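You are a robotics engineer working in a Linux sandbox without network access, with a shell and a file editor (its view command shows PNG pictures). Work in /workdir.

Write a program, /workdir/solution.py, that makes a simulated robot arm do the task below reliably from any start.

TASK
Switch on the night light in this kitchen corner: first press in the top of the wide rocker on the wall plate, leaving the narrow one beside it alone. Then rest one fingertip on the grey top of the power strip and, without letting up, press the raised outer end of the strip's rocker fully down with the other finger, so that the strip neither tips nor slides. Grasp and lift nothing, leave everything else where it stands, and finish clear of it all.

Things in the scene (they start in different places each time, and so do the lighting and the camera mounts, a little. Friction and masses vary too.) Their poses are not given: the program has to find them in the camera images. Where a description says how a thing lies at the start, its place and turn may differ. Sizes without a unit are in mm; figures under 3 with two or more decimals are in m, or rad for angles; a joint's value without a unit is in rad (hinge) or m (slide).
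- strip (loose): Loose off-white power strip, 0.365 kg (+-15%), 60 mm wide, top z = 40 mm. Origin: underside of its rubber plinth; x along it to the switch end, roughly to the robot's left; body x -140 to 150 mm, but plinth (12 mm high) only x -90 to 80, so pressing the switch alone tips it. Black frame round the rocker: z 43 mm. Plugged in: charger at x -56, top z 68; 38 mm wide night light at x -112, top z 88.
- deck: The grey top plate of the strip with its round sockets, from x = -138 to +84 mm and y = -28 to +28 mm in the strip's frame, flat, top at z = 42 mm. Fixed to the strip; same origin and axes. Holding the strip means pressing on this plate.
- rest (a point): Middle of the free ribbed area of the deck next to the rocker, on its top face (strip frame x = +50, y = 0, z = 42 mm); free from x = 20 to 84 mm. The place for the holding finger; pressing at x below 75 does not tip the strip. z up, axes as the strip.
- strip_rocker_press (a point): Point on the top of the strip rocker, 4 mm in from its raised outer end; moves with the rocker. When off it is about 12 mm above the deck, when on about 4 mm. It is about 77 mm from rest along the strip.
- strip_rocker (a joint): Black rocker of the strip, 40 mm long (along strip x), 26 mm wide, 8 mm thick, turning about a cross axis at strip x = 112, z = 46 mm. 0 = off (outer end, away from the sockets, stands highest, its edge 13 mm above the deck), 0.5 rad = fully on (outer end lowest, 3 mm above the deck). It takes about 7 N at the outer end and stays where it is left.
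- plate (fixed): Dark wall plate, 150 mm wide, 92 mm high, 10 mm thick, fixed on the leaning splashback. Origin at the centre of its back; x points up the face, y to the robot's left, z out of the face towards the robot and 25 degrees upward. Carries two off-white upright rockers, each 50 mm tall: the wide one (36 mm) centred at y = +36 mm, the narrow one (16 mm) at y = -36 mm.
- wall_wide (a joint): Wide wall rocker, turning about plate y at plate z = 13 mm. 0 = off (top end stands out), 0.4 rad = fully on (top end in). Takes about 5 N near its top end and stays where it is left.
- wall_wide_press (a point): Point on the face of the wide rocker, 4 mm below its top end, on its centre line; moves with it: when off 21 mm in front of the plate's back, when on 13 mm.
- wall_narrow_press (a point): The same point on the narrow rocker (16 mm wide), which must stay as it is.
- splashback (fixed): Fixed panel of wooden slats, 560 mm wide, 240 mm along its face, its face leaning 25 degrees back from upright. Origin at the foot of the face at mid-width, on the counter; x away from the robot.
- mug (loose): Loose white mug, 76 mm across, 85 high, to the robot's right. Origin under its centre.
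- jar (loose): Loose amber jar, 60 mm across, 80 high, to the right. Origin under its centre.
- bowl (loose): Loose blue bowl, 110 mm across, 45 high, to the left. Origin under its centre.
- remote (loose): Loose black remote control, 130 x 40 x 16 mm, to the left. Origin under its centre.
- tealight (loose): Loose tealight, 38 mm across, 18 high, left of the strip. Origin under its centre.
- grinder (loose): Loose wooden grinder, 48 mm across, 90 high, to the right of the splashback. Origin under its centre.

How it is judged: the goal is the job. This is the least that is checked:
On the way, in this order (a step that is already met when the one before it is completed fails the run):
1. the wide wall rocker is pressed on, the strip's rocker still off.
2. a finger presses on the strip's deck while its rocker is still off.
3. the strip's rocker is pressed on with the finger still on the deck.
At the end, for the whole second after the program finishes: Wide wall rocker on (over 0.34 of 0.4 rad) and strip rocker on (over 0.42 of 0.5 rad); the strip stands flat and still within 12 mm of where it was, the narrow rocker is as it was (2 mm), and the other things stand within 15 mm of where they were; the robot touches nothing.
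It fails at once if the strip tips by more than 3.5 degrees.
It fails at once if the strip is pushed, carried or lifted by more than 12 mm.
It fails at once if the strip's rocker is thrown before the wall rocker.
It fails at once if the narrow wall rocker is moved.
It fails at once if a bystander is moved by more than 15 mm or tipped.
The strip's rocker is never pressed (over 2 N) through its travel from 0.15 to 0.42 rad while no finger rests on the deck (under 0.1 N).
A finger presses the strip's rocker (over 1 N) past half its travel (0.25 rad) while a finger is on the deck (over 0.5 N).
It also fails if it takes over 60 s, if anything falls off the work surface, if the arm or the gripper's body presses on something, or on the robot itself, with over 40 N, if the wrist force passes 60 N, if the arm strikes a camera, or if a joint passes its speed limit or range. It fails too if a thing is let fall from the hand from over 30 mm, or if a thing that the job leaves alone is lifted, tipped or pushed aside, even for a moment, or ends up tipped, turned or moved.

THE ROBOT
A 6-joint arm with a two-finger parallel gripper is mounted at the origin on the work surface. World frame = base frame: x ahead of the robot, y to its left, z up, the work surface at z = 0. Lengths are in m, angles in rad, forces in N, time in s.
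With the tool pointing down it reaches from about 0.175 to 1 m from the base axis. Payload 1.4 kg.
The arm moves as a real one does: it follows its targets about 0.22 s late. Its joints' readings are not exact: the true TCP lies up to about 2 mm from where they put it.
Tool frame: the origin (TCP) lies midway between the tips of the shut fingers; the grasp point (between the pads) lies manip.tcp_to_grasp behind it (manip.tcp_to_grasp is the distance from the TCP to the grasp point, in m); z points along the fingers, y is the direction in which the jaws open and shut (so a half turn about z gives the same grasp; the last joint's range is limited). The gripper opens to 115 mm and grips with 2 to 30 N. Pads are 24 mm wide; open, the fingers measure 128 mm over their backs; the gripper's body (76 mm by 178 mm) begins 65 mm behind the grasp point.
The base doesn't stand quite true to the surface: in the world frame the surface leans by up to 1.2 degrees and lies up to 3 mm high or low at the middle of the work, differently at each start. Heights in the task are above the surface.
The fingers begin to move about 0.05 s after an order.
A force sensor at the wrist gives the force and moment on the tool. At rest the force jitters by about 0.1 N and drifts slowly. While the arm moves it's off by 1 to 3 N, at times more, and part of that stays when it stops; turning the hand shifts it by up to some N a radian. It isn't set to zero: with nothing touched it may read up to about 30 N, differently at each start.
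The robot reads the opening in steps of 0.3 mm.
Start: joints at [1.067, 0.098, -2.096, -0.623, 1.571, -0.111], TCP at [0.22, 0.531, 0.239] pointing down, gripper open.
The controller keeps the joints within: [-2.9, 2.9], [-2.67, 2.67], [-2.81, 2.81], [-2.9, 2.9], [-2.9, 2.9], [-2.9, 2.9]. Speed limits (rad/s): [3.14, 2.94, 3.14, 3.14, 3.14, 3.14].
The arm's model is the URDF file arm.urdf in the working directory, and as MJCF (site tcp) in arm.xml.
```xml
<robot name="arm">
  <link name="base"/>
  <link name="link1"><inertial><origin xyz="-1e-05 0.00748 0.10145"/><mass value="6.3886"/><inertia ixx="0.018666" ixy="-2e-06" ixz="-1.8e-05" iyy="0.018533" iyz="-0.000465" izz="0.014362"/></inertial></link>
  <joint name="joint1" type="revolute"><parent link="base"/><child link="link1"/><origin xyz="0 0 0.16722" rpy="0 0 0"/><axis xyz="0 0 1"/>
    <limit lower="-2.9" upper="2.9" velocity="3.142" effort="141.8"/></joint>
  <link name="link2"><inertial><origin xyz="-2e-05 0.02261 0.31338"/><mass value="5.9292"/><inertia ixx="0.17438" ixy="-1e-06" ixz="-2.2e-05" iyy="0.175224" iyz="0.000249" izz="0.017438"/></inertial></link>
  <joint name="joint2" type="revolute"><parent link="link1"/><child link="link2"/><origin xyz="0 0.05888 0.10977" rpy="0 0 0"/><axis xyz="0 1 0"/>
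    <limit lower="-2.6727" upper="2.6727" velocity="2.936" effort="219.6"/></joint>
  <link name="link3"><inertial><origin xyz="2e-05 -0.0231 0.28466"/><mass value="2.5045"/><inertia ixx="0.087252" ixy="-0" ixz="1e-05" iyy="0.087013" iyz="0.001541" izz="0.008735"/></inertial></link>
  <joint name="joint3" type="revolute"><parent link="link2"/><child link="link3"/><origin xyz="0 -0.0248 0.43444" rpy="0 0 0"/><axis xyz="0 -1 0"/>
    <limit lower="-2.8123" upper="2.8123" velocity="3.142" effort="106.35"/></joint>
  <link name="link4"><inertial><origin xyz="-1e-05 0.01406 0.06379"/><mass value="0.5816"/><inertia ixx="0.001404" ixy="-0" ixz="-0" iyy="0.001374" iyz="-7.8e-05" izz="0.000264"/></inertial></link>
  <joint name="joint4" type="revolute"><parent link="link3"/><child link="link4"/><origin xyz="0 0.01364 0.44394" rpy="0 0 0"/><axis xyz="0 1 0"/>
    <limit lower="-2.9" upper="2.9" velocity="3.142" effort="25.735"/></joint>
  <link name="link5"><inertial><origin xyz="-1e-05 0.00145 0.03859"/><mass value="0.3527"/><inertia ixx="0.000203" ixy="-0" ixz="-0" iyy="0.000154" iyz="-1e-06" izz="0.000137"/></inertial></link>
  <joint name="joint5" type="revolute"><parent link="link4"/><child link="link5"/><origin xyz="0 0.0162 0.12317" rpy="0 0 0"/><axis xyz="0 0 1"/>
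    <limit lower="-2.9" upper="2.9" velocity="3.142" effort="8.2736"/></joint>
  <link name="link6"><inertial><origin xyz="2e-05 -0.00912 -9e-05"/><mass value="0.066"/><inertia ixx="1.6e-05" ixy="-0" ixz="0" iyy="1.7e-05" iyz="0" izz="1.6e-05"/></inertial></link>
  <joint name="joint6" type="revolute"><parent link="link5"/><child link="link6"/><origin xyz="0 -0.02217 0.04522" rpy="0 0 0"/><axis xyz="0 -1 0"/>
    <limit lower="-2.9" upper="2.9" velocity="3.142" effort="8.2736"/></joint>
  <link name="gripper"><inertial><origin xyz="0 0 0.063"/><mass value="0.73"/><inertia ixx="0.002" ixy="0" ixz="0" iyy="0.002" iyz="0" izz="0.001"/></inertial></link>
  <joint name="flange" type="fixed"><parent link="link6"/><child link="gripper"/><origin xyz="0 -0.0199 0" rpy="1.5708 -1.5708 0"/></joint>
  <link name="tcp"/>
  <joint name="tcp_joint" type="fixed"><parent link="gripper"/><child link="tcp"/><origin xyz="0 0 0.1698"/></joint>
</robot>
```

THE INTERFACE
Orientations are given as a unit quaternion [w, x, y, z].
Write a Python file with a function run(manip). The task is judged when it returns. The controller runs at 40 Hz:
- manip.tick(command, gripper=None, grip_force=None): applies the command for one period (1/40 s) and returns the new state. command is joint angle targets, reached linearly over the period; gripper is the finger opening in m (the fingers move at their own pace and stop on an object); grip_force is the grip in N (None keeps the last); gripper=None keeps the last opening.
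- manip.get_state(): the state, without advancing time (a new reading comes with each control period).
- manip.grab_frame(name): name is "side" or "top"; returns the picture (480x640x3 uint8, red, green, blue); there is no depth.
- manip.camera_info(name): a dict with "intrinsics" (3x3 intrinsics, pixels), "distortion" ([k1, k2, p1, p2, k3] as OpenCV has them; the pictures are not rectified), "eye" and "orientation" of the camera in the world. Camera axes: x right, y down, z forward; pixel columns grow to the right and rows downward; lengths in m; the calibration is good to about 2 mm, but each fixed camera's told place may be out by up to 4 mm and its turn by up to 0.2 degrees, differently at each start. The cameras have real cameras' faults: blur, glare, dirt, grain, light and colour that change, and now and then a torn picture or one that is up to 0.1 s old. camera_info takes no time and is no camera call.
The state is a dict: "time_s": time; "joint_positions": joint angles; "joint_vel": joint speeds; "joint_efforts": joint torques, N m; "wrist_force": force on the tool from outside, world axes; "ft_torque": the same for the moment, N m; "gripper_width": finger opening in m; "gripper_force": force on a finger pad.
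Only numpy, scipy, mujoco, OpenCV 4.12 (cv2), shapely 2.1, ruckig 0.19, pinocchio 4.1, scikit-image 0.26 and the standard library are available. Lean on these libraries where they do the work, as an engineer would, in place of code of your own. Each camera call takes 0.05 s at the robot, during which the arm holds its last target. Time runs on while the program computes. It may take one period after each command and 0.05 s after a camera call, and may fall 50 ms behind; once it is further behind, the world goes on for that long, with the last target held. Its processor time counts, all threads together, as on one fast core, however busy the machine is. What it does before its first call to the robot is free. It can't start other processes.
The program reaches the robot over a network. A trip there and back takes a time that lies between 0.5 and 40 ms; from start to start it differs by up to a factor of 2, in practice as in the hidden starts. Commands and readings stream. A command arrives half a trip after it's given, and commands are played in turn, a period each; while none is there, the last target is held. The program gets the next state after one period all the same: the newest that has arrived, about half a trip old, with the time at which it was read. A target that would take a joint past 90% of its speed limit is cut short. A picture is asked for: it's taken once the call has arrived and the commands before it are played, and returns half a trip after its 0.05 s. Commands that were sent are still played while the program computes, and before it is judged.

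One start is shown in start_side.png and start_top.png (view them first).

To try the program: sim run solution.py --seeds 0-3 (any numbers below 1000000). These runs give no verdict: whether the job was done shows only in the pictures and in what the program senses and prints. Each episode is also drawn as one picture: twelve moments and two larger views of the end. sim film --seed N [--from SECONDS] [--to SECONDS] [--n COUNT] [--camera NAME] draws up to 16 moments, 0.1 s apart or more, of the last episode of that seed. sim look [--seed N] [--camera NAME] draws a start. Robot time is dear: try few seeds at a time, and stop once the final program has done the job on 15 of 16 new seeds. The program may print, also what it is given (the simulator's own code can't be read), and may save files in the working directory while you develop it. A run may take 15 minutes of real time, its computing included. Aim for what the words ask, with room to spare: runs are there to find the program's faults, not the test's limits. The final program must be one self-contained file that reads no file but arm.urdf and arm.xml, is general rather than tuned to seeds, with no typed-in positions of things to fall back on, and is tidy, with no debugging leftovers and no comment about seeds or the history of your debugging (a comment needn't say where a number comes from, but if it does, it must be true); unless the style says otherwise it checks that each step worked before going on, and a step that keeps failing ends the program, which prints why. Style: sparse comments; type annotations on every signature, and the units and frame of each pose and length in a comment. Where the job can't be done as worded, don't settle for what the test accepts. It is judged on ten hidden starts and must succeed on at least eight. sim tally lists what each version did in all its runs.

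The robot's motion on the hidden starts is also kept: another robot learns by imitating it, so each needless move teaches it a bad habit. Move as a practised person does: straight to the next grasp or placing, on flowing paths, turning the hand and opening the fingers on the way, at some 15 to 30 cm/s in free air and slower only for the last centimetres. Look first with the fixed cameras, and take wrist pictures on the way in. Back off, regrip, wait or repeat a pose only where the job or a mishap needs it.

View /workdir/start_side.png

View /workdir/start_top.png

```bash
cd /workdir; ls -la; cat arm.xml; sim --help; nproc
```

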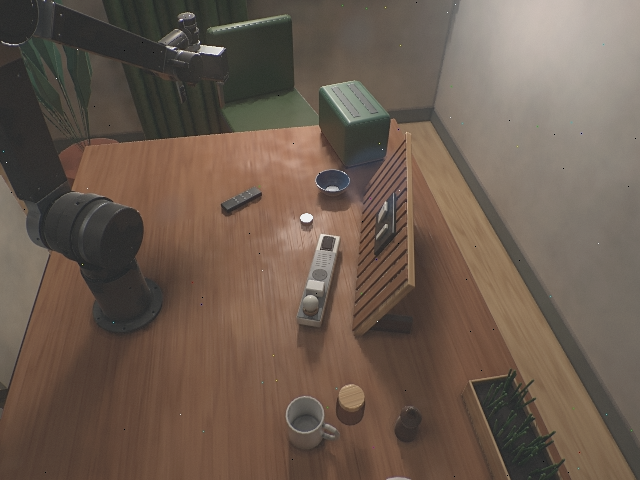

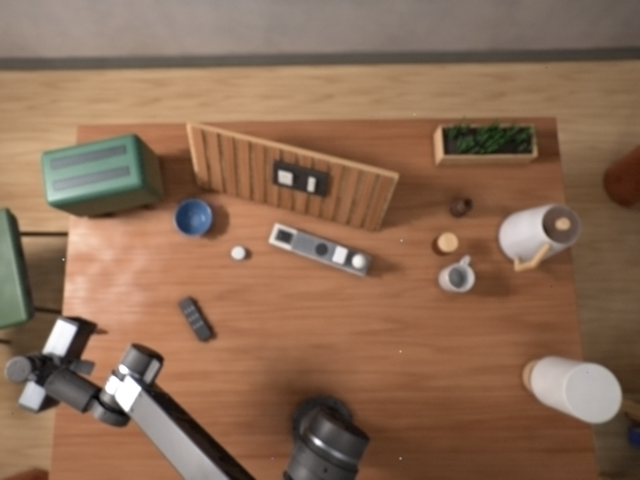

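```text
total 712
drwxr-xr-x  3 agent agent   4096 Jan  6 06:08 .
drwxr-xr-x 23 root  root    4096 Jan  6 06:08 ..
-rw-r--r--  1 agent agent   3050 Jan  1  1970 arm.urdf
-rw-r--r--  1 agent agent   2087 Jan  1  1970 arm.xml
drwxr-xr-x  2 agent agent   4096 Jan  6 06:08 pics
-rw-r--r--  1 agent agent 384362 Jan  1  1970 start_side.png
-rw-r--r--  1 agent agent 320291 Jan  1  1970 start_top.png
<mujoco model="arm">
  <compiler angle="radian" eulerseq="XYZ"/>
  <worldbody>
    <body name="link1" pos="0 0 0.16722" euler="0 0 0">
      <joint name="joint1" axis="0 0 1" range="-2.9 2.9" armature="4.1"/>
      <inertial pos="-1e-05 0.00748 0.10145" mass="6.3886" fullinertia="0.018666 0.018533 0.014362 -2e-06 -1.8e-05 -0.000465"/>
      <body name="link2" pos="0 0.05888 0.10977" euler="0 0 0">
        <joint name="joint2" axis="0 1 0" range="-2.6727 2.6727" armature="10.9"/>
        <inertial pos="-2e-05 0.02261 0.31338" mass="5.9292" fullinertia="0.17438 0.175224 0.017438 -1e-06 -2.2e-05 0.000249"/>
        <body name="link3" pos="0 -0.0248 0.43444" euler="0 0 0">
          <joint name="joint3" axis="0 -1 0" range="-2.8123 2.8123" armature="3.72"/>
          <inertial pos="2e-05 -0.0231 0.28466" mass="2.5045" fullinertia="0.087252 0.087013 0.008735 -0 1e-05 0.001541"/>
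          <body name="link4" pos="0 0.01364 0.44394" euler="0 0 0">
            <joint name="joint4" axis="0 1 0" range="-2.9 2.9" armature="0.237"/>
            <inertial pos="-1e-05 0.01406 0.06379" mass="0.5816" fullinertia="0.001404 0.001374 0.000264 -0 -0 -7.8e-05"/>
            <body name="link5" pos="0 0.0162 0.12317" euler="0 0 0">
              <joint name="joint5" axis="0 0 1" range="-2.9 2.9" armature="0.0234"/>
              <inertial pos="-1e-05 0.00145 0.03859" mass="0.3527" fullinertia="0.000203 0.000154 0.000137 -0 -0 -1e-06"/>
              <body name="link6" pos="0 -0.02217 0.04522" euler="0 0 0">
                <joint name="joint6" axis="0 -1 0" range="-2.9 2.9" armature="0.0195"/>
                <inertial pos="2e-05 -0.00912 -9e-05" mass="0.066" fullinertia="1.6e-05 1.7e-05 1.6e-05 -0 0 0"/>
                <body name="gripper" pos="0 -0.0199 0" euler="1.5708 -1.5708 0">
                  <inertial pos="0 0 0.063" mass="0.73" diaginertia="0.002 0.002 0.001"/>
                  <site name="tcp" pos="0 0 0.1698"/>
                </body>
              </body>
            </body>
          </body>
        </body>
      </body>
    </body>
  </worldbody>
</mujoco>usage: sim [-h] {run,look,film,tally} ...

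positional arguments:
  {run,look,film,tally}

options:
  -h, --help            show this help message and exit
4
```

```bash
cd /workdir; sim run --help; sim look --help; sim film --help; mkdir -p data; cat > cap.py <<'E'
import numpy as np, pickle, time, os
def run(manip):
    d={}
    for n in ("top","side"):
        d[n]=[manip.grab_frame(n) for _ in range(5)]
        d[n+"_info"]=manip.camera_info(n)
    d['state']=manip.get_state()
    print(d['state'],d['top_info'],d['side_info'],manip.tcp_to_grasp,[a for a in dir(manip) if a[0]!='_'])
    k=len(os.listdir('/workdir/data'))
    pickle.dump(d,open('/workdir/data/c_%d_%d.pkl'%(k,int(abs(d['top_info']['eye'][0])*1e6)),'wb'))
E
time sim run cap.py --seeds 0-1; ls data pics
```

```text
usage: sim run [-h] [--seeds SEEDS] [--film] program

positional arguments:
  program

options:
  -h, --help     show this help message and exit
  --seeds SEEDS
  --film
usage: sim look [-h] [--seed SEED] [--camera CAMERA]

options:
  -h, --help       show this help message and exit
  --seed SEED
  --camera CAMERA
usage: sim film [-h] [--seed SEED] [--from START] [--to STOP] [--n N]
                [--camera CAMERA]

options:
  -h, --help       show this help message and exit
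  --seed SEED
  --from START
  --to STOP
  --n N
  --camera CAMERA
seed 0: ran (2.01 s)
  peaks (forces smoothed over 0.04 s; joint_speed as a share of its limit): {'wrist_N': 0.03, 'joint_speed': 0.0}
  printed:
    {'time_s': 0.7, 'joint_positions': array([ 1.06661746,  0.09858914, -2.09570462, -0.62243002,  1.57079877,
           -0.11140422]), 'joint_vel': array([ 0.00214308,  0.00036698,  0.0007754 , -0.00065461, -0.00166838,
            0.00128525]), 'joint_efforts': array([-3.56429171e-02, -1.79433406e+01,  1.51339393e+01, -2.26552936e+00,
           -9.71074323e-03,  4.90496770e-03]), 'wrist_force': array([  4.69323328,   9.22390038, -15.46014565]), 'ft_torque': array([ 0.22171372, -0.2739312 , -0.11306997]), 'gripper_force': 0.0, 'gripper_width': 0.115232} {'intrinsics': array([[439.52,   0.  , 319.5 ],
           [  0.  , 439.52, 239.5 ],
           [  0.  ,   0.  ,   1.  ]]), 'distortion': array([-0.05,  0.06,  0.  ,  0.  ,  0.  ]), 'eye': array([ 0.32636313, -0.01903901,  1.24866546]), 'orientation': array([ 0.06135885, -0.70234614,  0.70702887, -0.05527355])} {'intrinsics': array([[463.11333333,   0.        , 319.70666667],
           [  0.        , 462.91333333, 245.06      ],
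           [  0.        ,   0.        ,   1.        ]]), 'distortion': array([-7.390e-03, -5.318e-02, -5.800e-04,  2.000e-05,  3.621e-02]), 'eye': array([ 0.38097541, -0.78296693,  0.94448802]), 'orientation': array([-0.37101933,  0.92476136, -0.07774318,  0.03342286])} 0.0115 ['IKError', 'camera_info', 'get_state', 'grab_frame', 'tcp_to_grasp', 'tick']
seed 1: ran (1.99 s)
  peaks (forces smoothed over 0.04 s; joint_speed as a share of its limit): {'wrist_N': 0.01, 'joint_speed': 0.0}
  printed:
    {'time_s': 0.6833, 'joint_positions': array([ 1.0665857 ,  0.09856937, -2.09715872, -0.62240899,  1.57079361,
           -0.11139049]), 'joint_vel': array([-0.00075708, -0.00039711,  0.000309  ,  0.00187888, -0.00155464,
           -0.00124403]), 'joint_efforts': array([-3.04317312e-01, -1.74287261e+01,  1.41872085e+01, -2.27616708e+00,
           -1.92394904e-02,  6.71050670e-03]), 'wrist_force': array([ 1.48263018, -8.66962547, -4.04105648]), 'ft_torque': array([-0.0873925 ,  0.04549547, -0.11093795]), 'gripper_force': 0.0, 'gripper_width': 0.115232} {'intrinsics': array([[439.52,   0.  , 319.5 ],
           [  0.  , 439.52, 239.5 ],
           [  0.  ,   0.  ,   1.  ]]), 'distortion': array([-0.05,  0.06,  0.  ,  0.  ,  0.  ]), 'eye': array([0.33194454, 0.00607204, 1.27169178]), 'orientation': array([ 0.05553402, -0.6977943 ,  0.71197217, -0.05563012])} {'intrinsics': array([[463.11333333,   0.        , 319.70666667],
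           [  0.        , 462.91333333, 245.06      ],
           [  0.        ,   0.        ,   1.        ]]), 'distortion': array([-7.390e-03, -5.318e-02, -5.800e-04,  2.000e-05,  3.621e-02]), 'eye': array([ 0.39616274, -0.75680904,  0.96731064]), 'orientation': array([-0.36031402,  0.92761067, -0.09676736,  0.0186634 ])} 0.0115 ['IKError', 'camera_info', 'get_state', 'grab_frame', 'tcp_to_grasp', 'tick']
2 run
data:
c_0_326363.pkl
c_1_331944.pkl

pics:

real	0m18.342s
user	0m0.056s
sys	0m0.017s
```

```bash
cd /workdir; sed -i '/print(d/d' cap.py; sim run cap.py --seeds 2-11 | tail -3; ls data; cat > view.py <<'E'
import pickle,glob,cv2,numpy as np
fs=sorted(glob.glob('data/c_*.pkl'),key=lambda f:int(f.split('_')[1]))
T=[];S=[]
for f in fs:
    d=pickle.load(open(f,'rb'))
    T.append(cv2.resize(np.median(d['top'],0).astype('uint8')[90:330,160:480],None,fx=1.5,fy=1.5,interpolation=cv2.INTER_CUBIC))
    S.append(cv2.resize(np.median(d['side'],0).astype('uint8')[130:370,200:520],None,fx=1.5,fy=1.5,interpolation=cv2.INTER_CUBIC))
for n,L in (('T',T),('S',S)):
    cv2.imwrite(f'pics/{n}.png',np.vstack([np.hstack(L[i:i+4]) for i in range(0,12,4)])[...,::-1])
E
python view.py
```

View /workdir/pics/T.png

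View /workdir/pics/S.png

```text
seed 11: ran (1.98 s)
  peaks (forces smoothed over 0.04 s; joint_speed as a share of its limit): {'wrist_N': 0.02, 'joint_speed': 0.0}
10 run
c_0_326363.pkl
c_10_363929.pkl
c_11_307996.pkl
c_1_331944.pkl
c_2_326542.pkl
c_3_320280.pkl
c_4_308624.pkl
c_5_316102.pkl
c_6_365874.pkl
c_7_296469.pkl
c_8_350651.pkl
c_9_336083.pkl
```

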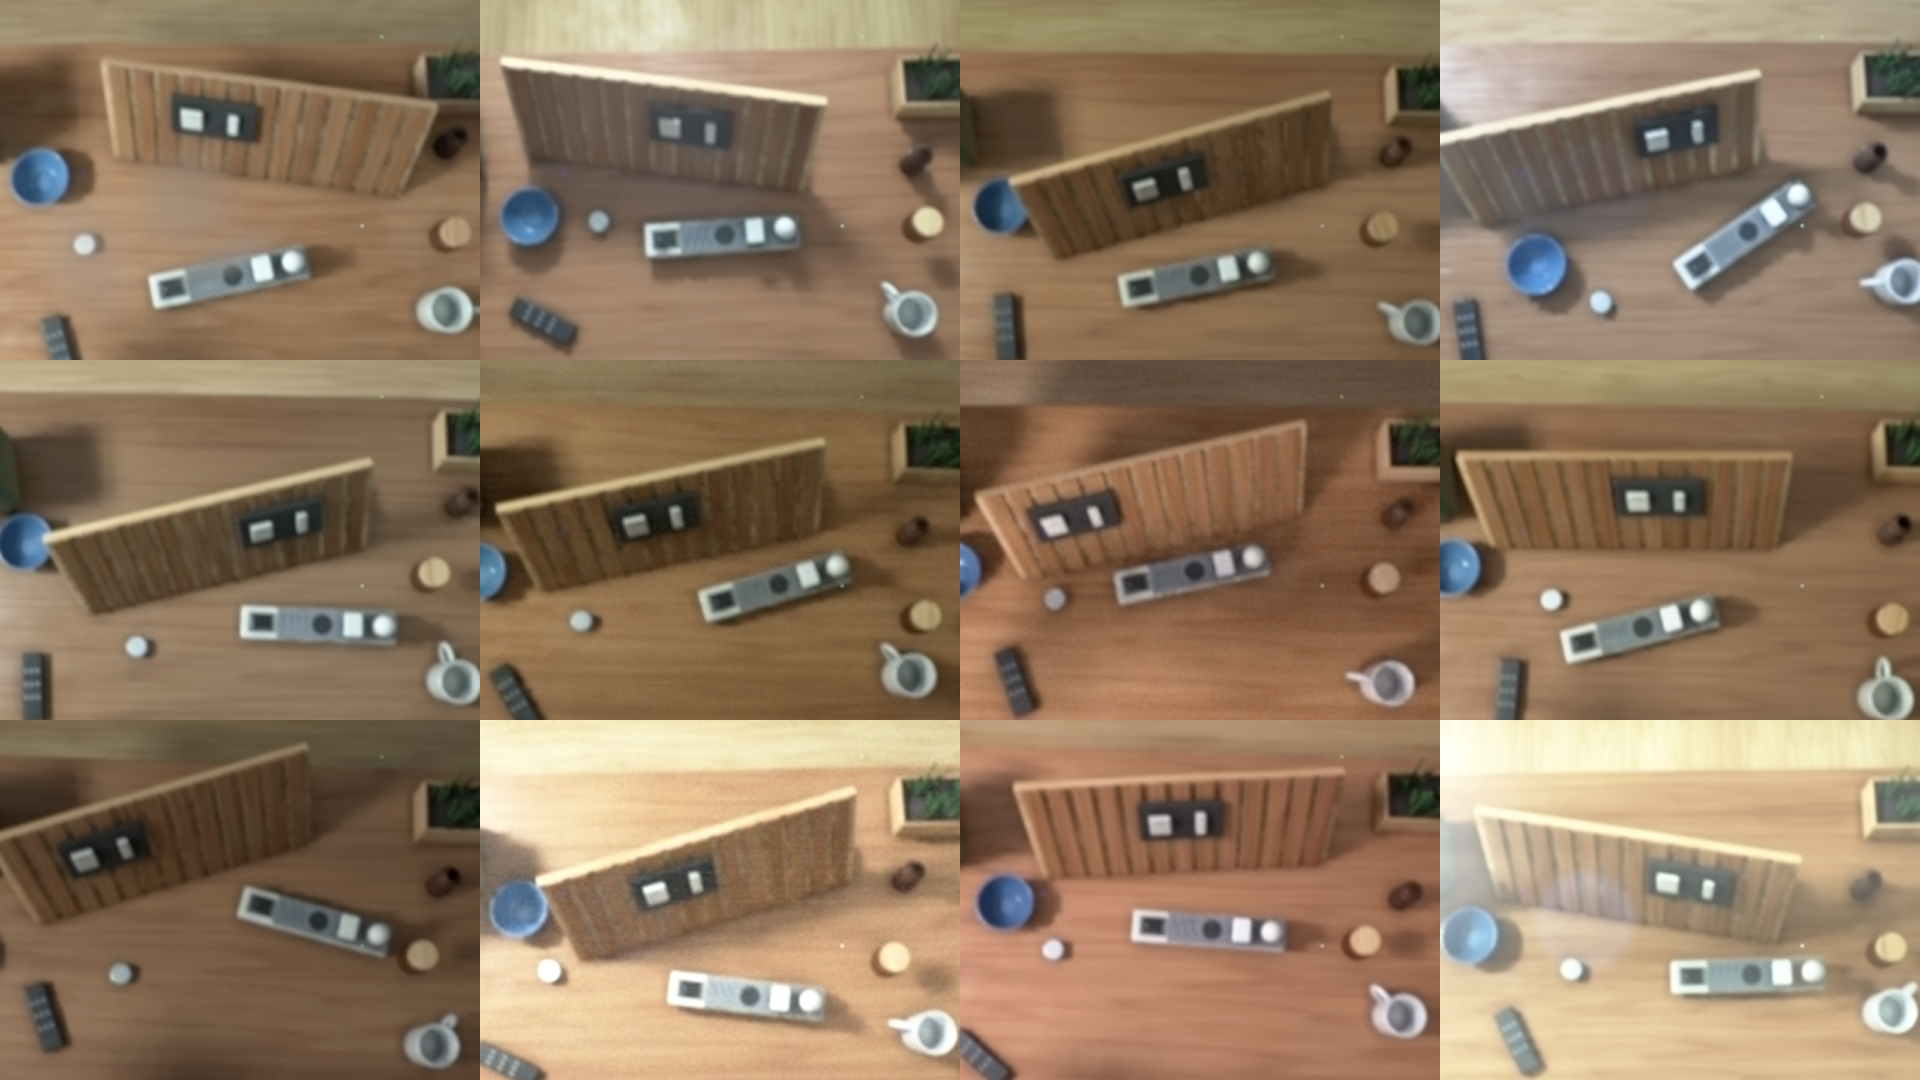

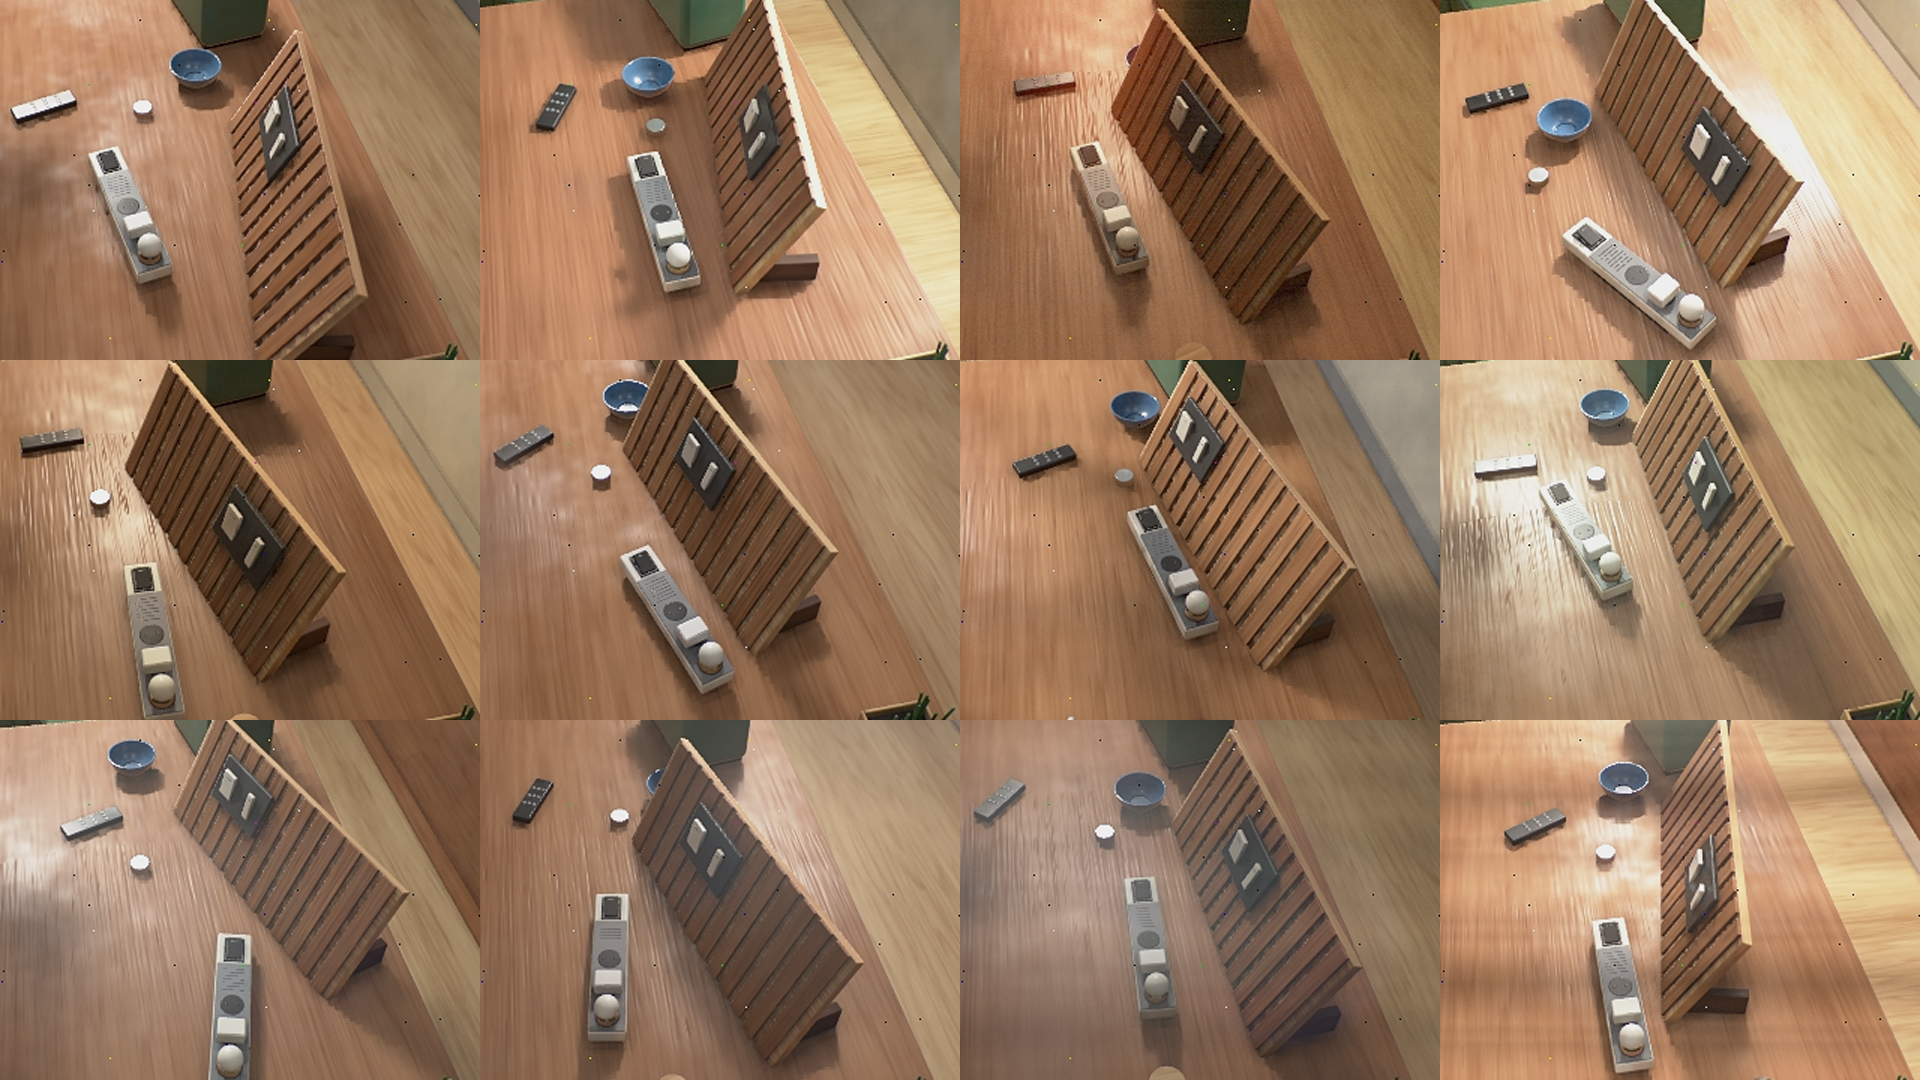

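```bash
cd /workdir; cat > view2.py <<'E'
import pickle,glob,cv2,numpy as np
fs=sorted(glob.glob('data/c_*.pkl'),key=lambda f:int(f.split('_')[1]))
def g(i,c): return np.median(pickle.load(open(fs[i],'rb'))[c],0).astype('uint8')
def z(im,x,y,w=120,h=120,s=5): return cv2.resize(im[y:y+h,x:x+w],None,fx=s,fy=s,interpolation=cv2.INTER_CUBIC)
cv2.imwrite('pics/Z.png',np.vstack([np.hstack([z(g(3,'side'),272,255),z(g(4,'side'),305,190),z(g(0,'side'),130,10)]),np.hstack([z(g(3,'top'),305,190),z(g(4,'top'),290,160),z(g(4,'side'),245,255)])])[...,::-1])
E
python view2.py; sim look --seed 0 --camera wrist; sim look --seed 0
```

View /workdir/pics/Z.png

```text
picture: /workdir/pics/look_2.png
refused: cameras: side, top
```

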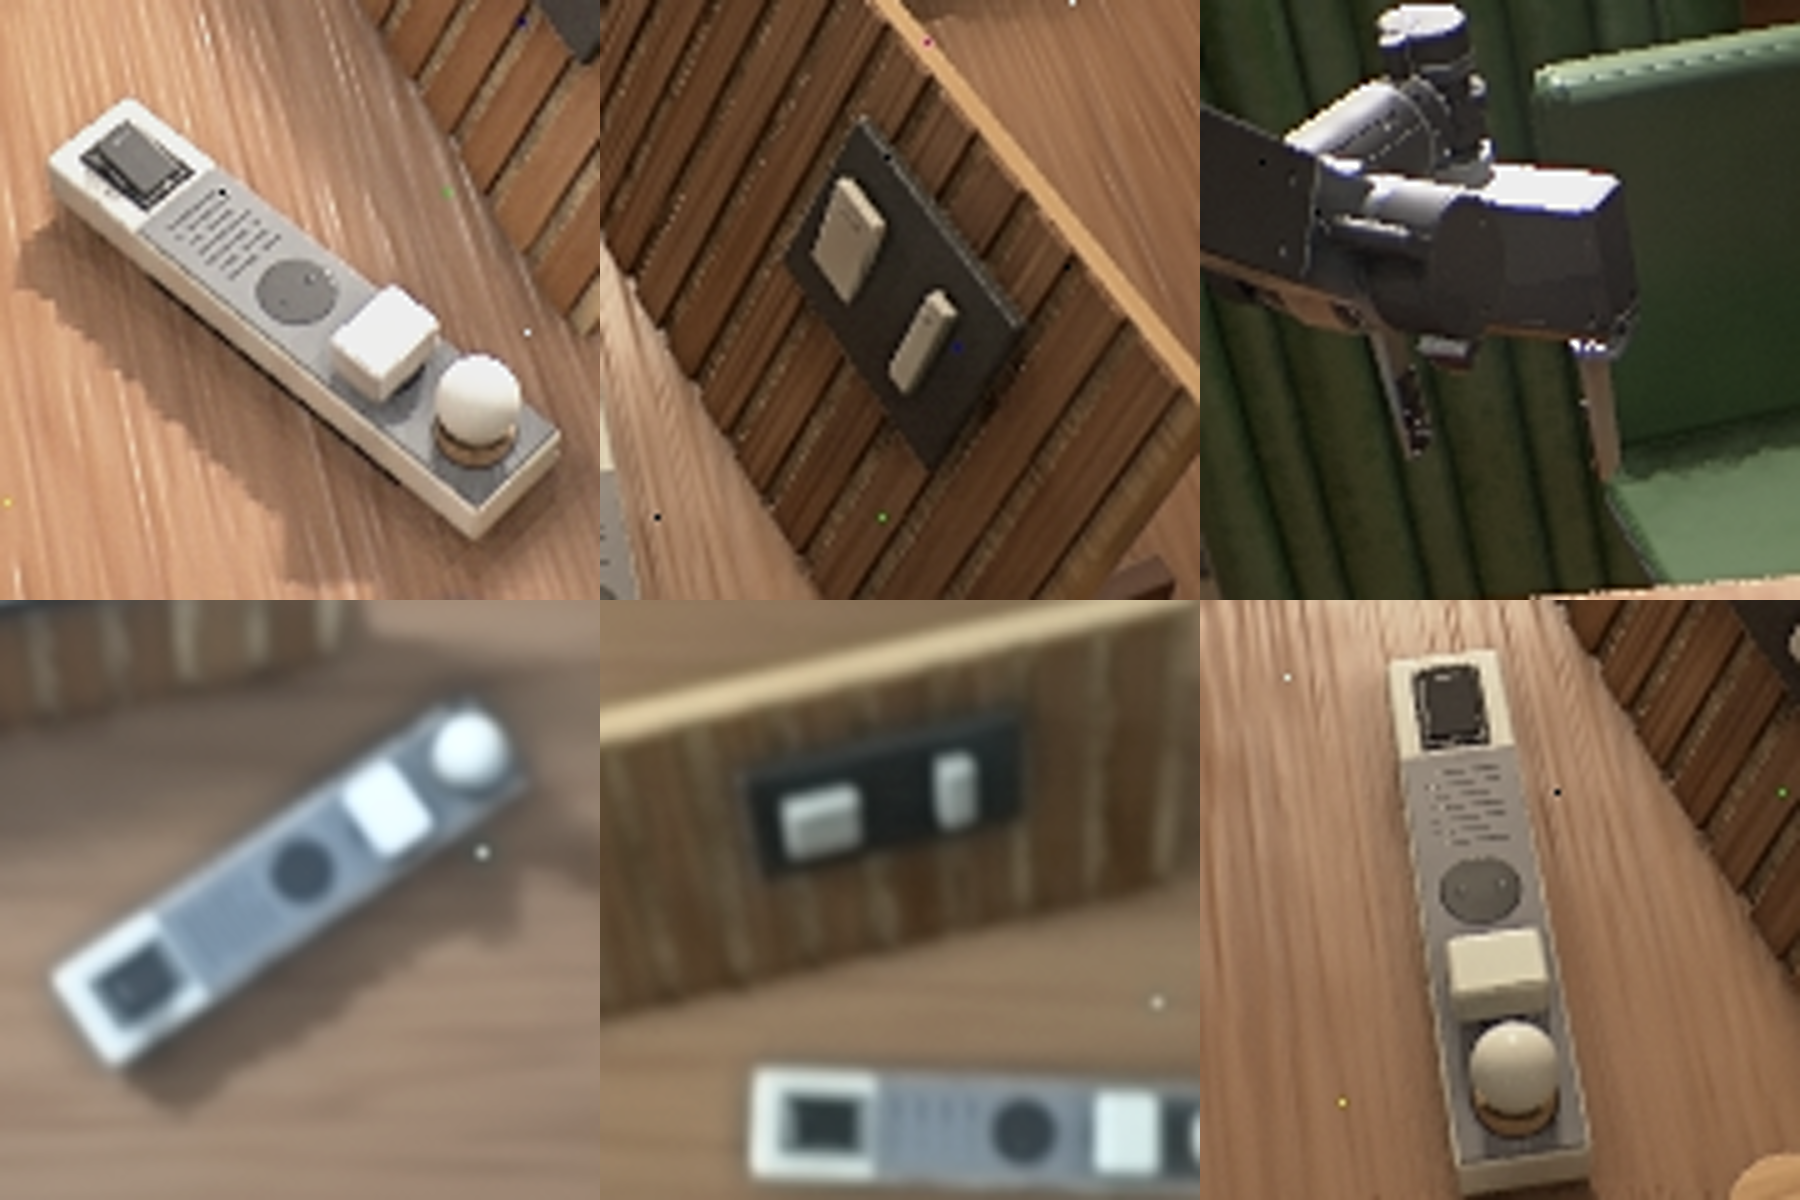

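```bash
cd /workdir; cat > vis.py <<'E'
from __future__ import annotations

from dataclasses import dataclass
from typing import Any, Callable

import cv2
import numpy as np
from scipy.optimize import least_squares
from scipy.spatial.transform import Rotation

Array = np.ndarray
UP = np.array([0.0, 0.0, 1.0])
LEAN = np.radians(25.0)
SUPERSAMPLE = 4


class Failure(Exception):
    """A step did not work; the message says why."""


@dataclass
class Face:
    corners: Array  # m, thing's frame
    grey: float  # rough brightness, 0 to 1
    normal: Array | None = None  # thing's frame; None: seen from everywhere


@dataclass
class Shape:
    name: str
    faces: list[Face]  # back to front
    tilt: Array  # rotation from the thing's frame to the world at zero yaw
    height: float  # m, world z at which the origin is sought
    half_size: tuple[float, float]  # m, footprint along the thing's length and across it

    def axes(self, yaw: float) -> Array:
        return Rotation.from_rotvec(yaw * UP).as_matrix() @ self.tilt


def rectangle(x0: float, x1: float, y0: float, y1: float, z: float, grey: float) -> Face:
    """Bounds in mm, thing's frame."""
    return Face(np.array([[x0, y0, z], [x1, y0, z], [x1, y1, z], [x0, y1, z]]) / 1000, grey)


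def disc(x: float, z: float, radius: float, grey: float) -> Face:
    """Centre and radius in mm, thing's frame."""
    a = np.linspace(0, 2 * np.pi, 20, endpoint=False)
    return Face(np.c_[x + radius * np.cos(a), radius * np.sin(a), np.full_like(a, z)] / 1000, grey)


def box(centre: tuple, size: tuple, grey: float, pitch: float = 0.0) -> list[Face]:
    """Four sides and the top. Centre and size in mm, thing's frame; pitch in rad about y."""
    turn = Rotation.from_euler("y", pitch).as_matrix()
    faces = []
    for axis, sign in ((0, -1), (0, 1), (1, -1), (1, 1), (2, 1)):
        unit = np.roll(np.array([[sign, -1, -1], [sign, 1, -1], [sign, 1, 1], [sign, -1, 1]]), axis, 1)
        corners = (unit * np.array(size) / 2 @ turn.T + centre) / 1000
        faces.append(Face(corners, grey, sign * turn[:, axis]))
    return faces


def surround(x0: float, x1: float, y: float, z: float, grey: float) -> list[Face]:
    """Patches of the wood round an outline (mm, thing's frame), each free to take its own shade."""
    m = 9
    xs = np.linspace(x0 - m, x1 + m, 4)
    sides = [rectangle(a, b, 0, s * (y + m), z, grey) for a, b in zip(xs, xs[1:]) for s in (-1, 1)]
    return sides + [rectangle(x0 - m, x0 + m, -y, y, z, grey), rectangle(x1 - m, x1 + m, -y, y, z, grey)]


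def strip_shape(p=(-4,20,15,21,24,17)) -> Shape:
    faces = (surround(-140, 150, 30, 12, 0.3) + surround(-140, 150, 30, 40, 0.3) + box((5, 0, 26), (290, 60, 28), 0.9)
             + [rectangle(-138, -40, -28, 28, 42, 0.5), rectangle(-40, 84, -28, 28, 42, 0.55),
                disc(p[0], 42, p[1], 0.3), rectangle(112-p[4], 112+p[4], -p[5], p[5], 43, 0.15)]
             + box((112, 0, 46), (40, 26, 8), 0.15, -0.25) + box((-56, 0, 55), (2*p[2], 2*p[3], 26), 0.95)
             + [disc(-112, z, r, g) for z, r, g in ((45, 19, 0.4), (52, 19, 0.4), (62, 18, 0.8), (69, 19, 0.9), (78, 17, 0.95),(84,12,0.95))])
    origin = np.array([0.112, 0.0, 0.042])
    faces = [Face(f.corners - origin, f.grey, f.normal) for f in faces]
    return Shape("strip", faces, Rotation.from_euler("z", np.pi / 2).as_matrix(), 0.042, (0.155, 0.04))


def plate_shape(p=(8,13)) -> Shape:
    faces = (surround(-46, 46, 75, 0, 0.3) + box((0, 0, 5), (92, 150, 10), 0.15)
             + box((0, 36, p[1]), (50, 36, p[0]), 0.9, -0.2) + box((0, -36, p[1]), (50, 16, p[0]), 0.9, -0.2))
    return Shape("wall plate", faces, Rotation.from_euler("y", LEAN - np.pi / 2).as_matrix(), 0.14, (0.08, 0.04))


class View:
    """A fixed camera and a denoised picture from it."""

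    def __init__(self, info: dict, frames: list[Array], blur: float) -> None:
        self.eye = np.asarray(info["eye"], float)  # m, world
        self.axes = Rotation.from_quat(np.roll(info["orientation"], -1)).as_matrix()
        self.intrinsics = np.asarray(info["intrinsics"], float)
        self.distortion = np.asarray(info["distortion"], float)
        self.picture = cv2.GaussianBlur(np.median(frames, 0).astype(np.float32), (0, 0), 0.6)
        self.blur = blur  # pixels

    def project(self, points: Array) -> Array:
        """World points (m) to pixels."""
        local = (points.reshape(-1, 3) - self.eye) @ self.axes
        return cv2.projectPoints(local, np.zeros(3), np.zeros(3), self.intrinsics, self.distortion)[0][:, 0]


def outlines(shape: Shape, origin: Array, yaw: float, eye: Array,
             project: Callable[[Array], Array]) -> list[tuple[int, Array]]:
    """Number and pixel outline of each face turned to the eye. Origin and eye in m, world."""
    axes = shape.axes(yaw)
    local_eye = (eye - origin) @ axes
    seen = [i for i, f in enumerate(shape.faces) if f.normal is None or f.normal @ (local_eye - f.corners[0]) > 0]
    corners = [shape.faces[i].corners for i in seen]
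    pixels = project(np.vstack(corners) @ axes.T + origin)
    return list(zip(seen, np.split(pixels, np.cumsum([len(c) for c in corners]))))


def paint(polygons: list[tuple[int, Array]], corner: Array, size: Array) -> Array:
    """Supersampled picture of face numbers + 1 in the pixel window (corner, size)."""
    labels = np.zeros(size[::-1] * SUPERSAMPLE, np.uint8)
    for i, pixels in polygons:
        fine = (pixels - corner + 0.5) * SUPERSAMPLE - 0.5
        cv2.fillConvexPoly(labels, np.round(fine * 16).astype(np.int32), i + 1, cv2.LINE_8, 4)
    return labels


def shade(labels: Array, colours: Array, blur: float) -> Array:
    picture = np.take(colours.astype(np.float32), labels, axis=0)
    small = cv2.resize(picture, None, fx=1 / SUPERSAMPLE, fy=1 / SUPERSAMPLE, interpolation=cv2.INTER_AREA)
    return cv2.GaussianBlur(small, (0, 0), blur)


def window(polygons: list[tuple[int, Array]]) -> tuple[Array, Array]:
    pixels = np.vstack([p for _, p in polygons])
    corner = np.maximum(np.floor(pixels.min(0)).astype(int) - 2, 0)
    size = np.minimum(np.ceil(pixels.max(0)).astype(int) + 3, (640, 480)) - corner
    if size.min() < 8:
        raise Failure("a thing lies outside the picture")
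    return corner, size


def greys(shape: Shape) -> Array:
    return np.array([0.3] + [f.grey for f in shape.faces])


def search(shape: Shape, view: View) -> tuple[Array, float, float]:
    """Template search over the counter in front of the robot. Returns origin (m, world), yaw, score."""
    cell, cells = 0.004, np.array([150, 250])
    centre = np.array([0.55, 0.0, shape.height])
    index = np.indices(cells[::-1])[::-1].reshape(2, -1).T
    plan = centre + np.c_[(index - cells / 2) * cell, np.zeros(len(index))]
    lookup = view.project(plan).reshape(cells[1], cells[0], 2).astype(np.float32)
    flat = cv2.remap(view.picture[..., 2], lookup, None, cv2.INTER_LINEAR, borderMode=cv2.BORDER_REPLICATE)
    best = (centre, 0.0, -1.0)
    for yaw in np.radians(np.arange(-52, 53, 4)):
        turn = Rotation.from_rotvec(yaw * UP).as_matrix()[:2, :2]

        def onto_plan(points: Array) -> Array:
            rays = points - view.eye
            hits = view.eye + rays * (shape.height - view.eye[2]) / rays[:, 2:]
            return (hits - centre)[:, :2] @ turn / cell

        polygons = outlines(shape, centre, yaw, view.eye, onto_plan)
        pixels = np.vstack([p for _, p in polygons])
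        corner = np.round(pixels.min(0)).astype(int)
        template = shade(paint(polygons, corner, np.round(pixels.max(0)).astype(int) - corner + 1), greys(shape), 0.9)
        turned = cv2.warpAffine(flat, np.c_[turn, cells / 2 - turn @ cells / 2], tuple(cells),
                                flags=cv2.INTER_LINEAR | cv2.WARP_INVERSE_MAP, borderMode=cv2.BORDER_REFLECT)
        _, score, _, at = cv2.minMaxLoc(cv2.matchTemplate(turned, template, cv2.TM_CCOEFF_NORMED))
        if score > best[2]:
            best = (centre + np.r_[turn @ (at - corner - cells / 2) * cell, 0.0], yaw, score)
    return best


def likeness(shape: Shape, view: View, origin: Array, yaw: float) -> float:
    """Correlation of the picture with the shape at origin (m, world) and yaw."""
    polygons = outlines(shape, origin, yaw, view.eye, view.project)
    (u, v), (w, h) = corner, size = window(polygons)
    labels = paint(polygons, corner, size)
    inside = labels[SUPERSAMPLE // 2::SUPERSAMPLE, SUPERSAMPLE // 2::SUPERSAMPLE] > 0
    return np.corrcoef(shade(labels, greys(shape), view.blur)[inside], view.picture[v:v + h, u:u + w, 2][inside])[0, 1]


def refine(shape: Shape, view: View, origin: Array, yaw: float, dbg=None) -> tuple[Array, float, float]:
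    """Fit x, y and yaw so that the shape, each face in its own colour, renders like the picture.

    Origin in m, world. Returns it with the yaw and the share of the picture's variance explained.
    """
    pose = np.r_[origin[:2], yaw]
    steps = np.diag([0.001, 0.001, 0.01])
    count = len(shape.faces) + 1

    def polygons_at(p: Array) -> list[tuple[int, Array]]:
        return outlines(shape, np.r_[p[:2], origin[2]], p[2], view.eye, view.project)

    for _ in range(12):
        polygons = polygons_at(pose)
        (u, v), (w, h) = corner, size = window(polygons)
        labels = paint(polygons, corner, size)
        pixel = np.arange(h * w).reshape(h, w).repeat(SUPERSAMPLE, 0).repeat(SUPERSAMPLE, 1)
        cover = np.bincount((pixel * count + labels).ravel(), minlength=h * w * count) / SUPERSAMPLE**2
        cover = cv2.GaussianBlur(cover.reshape(h, w, count).astype(np.float32), (0, 0), view.blur)
        inside = cover[..., 0] < 0.3
        cover, seen = cover[inside], view.picture[v:v + h, u:u + w][inside]
        colours = np.linalg.solve(cover.T @ cover + 0.01 * np.eye(count), cover.T @ (seen - seen.mean(0))) + seen.mean(0)
        error = seen - cover @ colours
        slopes = np.stack([(shade(paint(polygons_at(pose + s), corner, size), colours, view.blur)
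                            - shade(paint(polygons_at(pose - s), corner, size), colours, view.blur))[inside] / 2
                           for s in steps], -1)
        slopes -= np.tensordot(cover, np.linalg.solve(cover.T @ cover + 0.01 * np.eye(count), cover.T @ slopes.reshape(len(cover), -1)), 1).reshape(slopes.shape)
        weight = (1 + (error**2).sum(1) / (4 * np.median((error**2).sum(1))))[:, None] ** -0.5
        move = np.linalg.lstsq((slopes * weight[..., None]).reshape(-1, 3), (error * weight).ravel(), rcond=None)[0]
        pose = pose + steps @ np.clip(1.3*move, -4, 4)
        if np.abs(move).max() < 0.1:
            break
    if dbg is not None: dbg.append((view.picture[v:v + h, u:u + w], shade(labels,colours,view.blur),_))
    return np.r_[pose[:2], origin[2]], pose[2], 1 - (error**2).sum() / ((seen - seen.mean(0))**2).sum()
E
cat > tv.py <<'E'
import pickle,glob,time,sys
from vis import *
np.set_printoptions(precision=1,suppress=True)
fs=sorted(glob.glob('data/c_*.pkl'),key=lambda f:int(f.split('_')[1]))
rows=[];out=[]
for f in fs:
    d=pickle.load(open(f,'rb')); t=time.process_time()
    top=View(d['top_info'],d['top'][:3],1.4); side=View(d['side_info'],d['side'][:3],0.75)
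    dbg=[];o_=[]
    for sh,hs in((strip_shape(),np.arange(.03,.055,.004)),(plate_shape(),np.arange(.07,.2,.004))):
        o,y,s=search(sh,top)
        o,y,q=refine(sh,top,o,y,dbg)
        c=[top.eye+(o-top.eye)*(h-top.eye[2])/(o[2]-top.eye[2]) for h in hs]
        l=[likeness(sh,side,p,y) for p in c]
        o=c[np.argmax(l)] 
        o2,y2,q2=refine(sh,side,o,y,dbg)
        o,y,q=refine(sh,top,o,y)
        r1=(o-top.eye);r2=o2-side.eye;n=np.cross(r1,r2);n/=np.linalg.norm(n)
        a=np.linalg.solve(np.c_[r1,-r2,n],side.eye-top.eye)
        print(f[5:9],sh.name[:5],'%.2f %.2f q %.2f %.2f'%(s,max(l),q,q2),(top.eye+a[0]*r1)*1000,'gap %.1f'%(a[2]*1000),np.degrees([y,y2]),dbg[-2][2],dbg[-1][2],'%.2f'%(time.process_time()-t))
        o_.append((o,y,o2,y2))
    out.append(o_)
    row=[]
    for a,b,_ in dbg:
        for im in(a,b):
            c=np.zeros((110,110,3));c[:im.shape[0],:im.shape[1]]=im[:110,:110];row.append(c)
    rows.append(np.hstack(row))
pickle.dump(out,open('fits.pkl','wb'))
cv2.imwrite('pics/F.png',cv2.resize(np.vstack(rows[:6]).clip(0,255).astype('uint8'),None,fx=2.2,fy=2.2,interpolation=cv2.INTER_CUBIC)[...,::-1])
E
OMP_NUM_THREADS=1 python tv.py
```

View /workdir/pics/F.png

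```text
c_0_ strip 0.79 0.45 q 0.96 0.90 [411.  117.2  39.9] gap -4.3 [11.6 11.2] 2 6 0.68
c_0_ wall  0.92 0.64 q 0.98 0.85 [702.6  35.2 142.4] gap -4.9 [-8.4 -8.9] 2 11 1.14
c_1_ strip 0.83 0.65 q 0.94 0.91 [504.1 108.4  26.1] gap 3.0 [3.6 2.9] 2 5 0.67
c_1_ wall  0.92 0.76 q 0.96 0.89 [697.2  51.9 125.4] gap 3.7 [-9. -9.] 3 4 0.90
c_2_ strip 0.77 0.29 q 0.95 0.88 [410.  121.6  45.1] gap 0.4 [12.6 12.2] 8 2 0.46
c_2_ wall  0.89 0.70 q 0.95 0.85 [596.8  75.3 141.2] gap -0.8 [17.1 16.1] 3 5 0.70
c_3_ strip 0.80 0.53 q 0.94 0.86 [440.8 -40.5  38.3] gap 2.1 [34.7 33.5] 6 9 0.89
c_3_ wall  0.91 0.83 q 0.98 0.92 [669.8  -2.  140.9] gap 0.2 [12.7 11.5] 3 5 1.19
c_4_ strip 0.79 0.51 q 0.97 0.87 [435.7 -21.2  35.2] gap 0.7 [-0.9 -1.2] 3 4 0.37
c_4_ wall  0.91 0.75 q 0.97 0.88 [604.  -50.3 138. ] gap -1.1 [15.3 14.7] 3 8 0.68
c_5_ strip 0.81 0.60 q 0.96 0.90 [498.5 -13.1  42.5] gap -0.9 [17.7 17. ] 7 7 0.71
c_5_ wall  0.87 0.72 q 0.97 0.86 [633.3 108.6 143.4] gap -2.5 [13.7 12.9] 2 8 1.19
c_6_ strip 0.90 0.63 q 0.96 0.89 [531.7 111.4  45.8] gap 3.5 [12.6 12.3] 3 8 0.69
c_6_ wall  0.91 0.74 q 0.98 0.78 [635.2 208.4 152.2] gap 1.4 [13.6  9.8] 4 11 1.00
c_7_ strip 0.77 0.21 q 0.95 0.89 [410.6 192.   46.2] gap -0.2 [16.1 15.4] 3 8 0.51
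c_7_ wall  0.92 0.76 q 0.98 0.87 [661.4  54.8 147.6] gap -0.5 [1. 1.] 4 7 0.81
c_8_ strip 0.86 0.58 q 0.95 0.81 [602.8 -53.1  35.4] gap -1.9 [-13.8 -14. ] 4 8 0.50
c_8_ wall  0.87 0.74 q 0.96 0.92 [675.9 231.7 132.2] gap -2.3 [19.3 18.7] 2 7 0.74
c_9_ strip 0.77 0.36 q 0.93 0.82 [450.9  57.8  44.8] gap -6.6 [-6.8 -7.5] 4 11 0.57
c_9_ wall  0.92 0.51 q 0.97 0.87 [632.9  77.2 140.5] gap -9.2 [15.1 15.2] 3 11 0.96
c_10 strip 0.86 0.38 q 0.95 0.89 [535.9  78.2  50.9] gap -1.8 [-1.9 -1.9] 7 4 0.70
c_10 wall  0.91 0.80 q 0.96 0.85 [715.8  28.1 147.6] gap -0.9 [4.5 4.3] 4 6 1.12
c_11 strip 0.79 0.38 q 0.97 0.85 [463.6  -7.3  39.7] gap 5.0 [1.7 1.1] 4 8 0.71
c_11 wall  0.93 0.59 q 0.97 0.86 [622.3  -2.2 139.9] gap 4.4 [ -9.7 -10. ] 3 8 1.09
```

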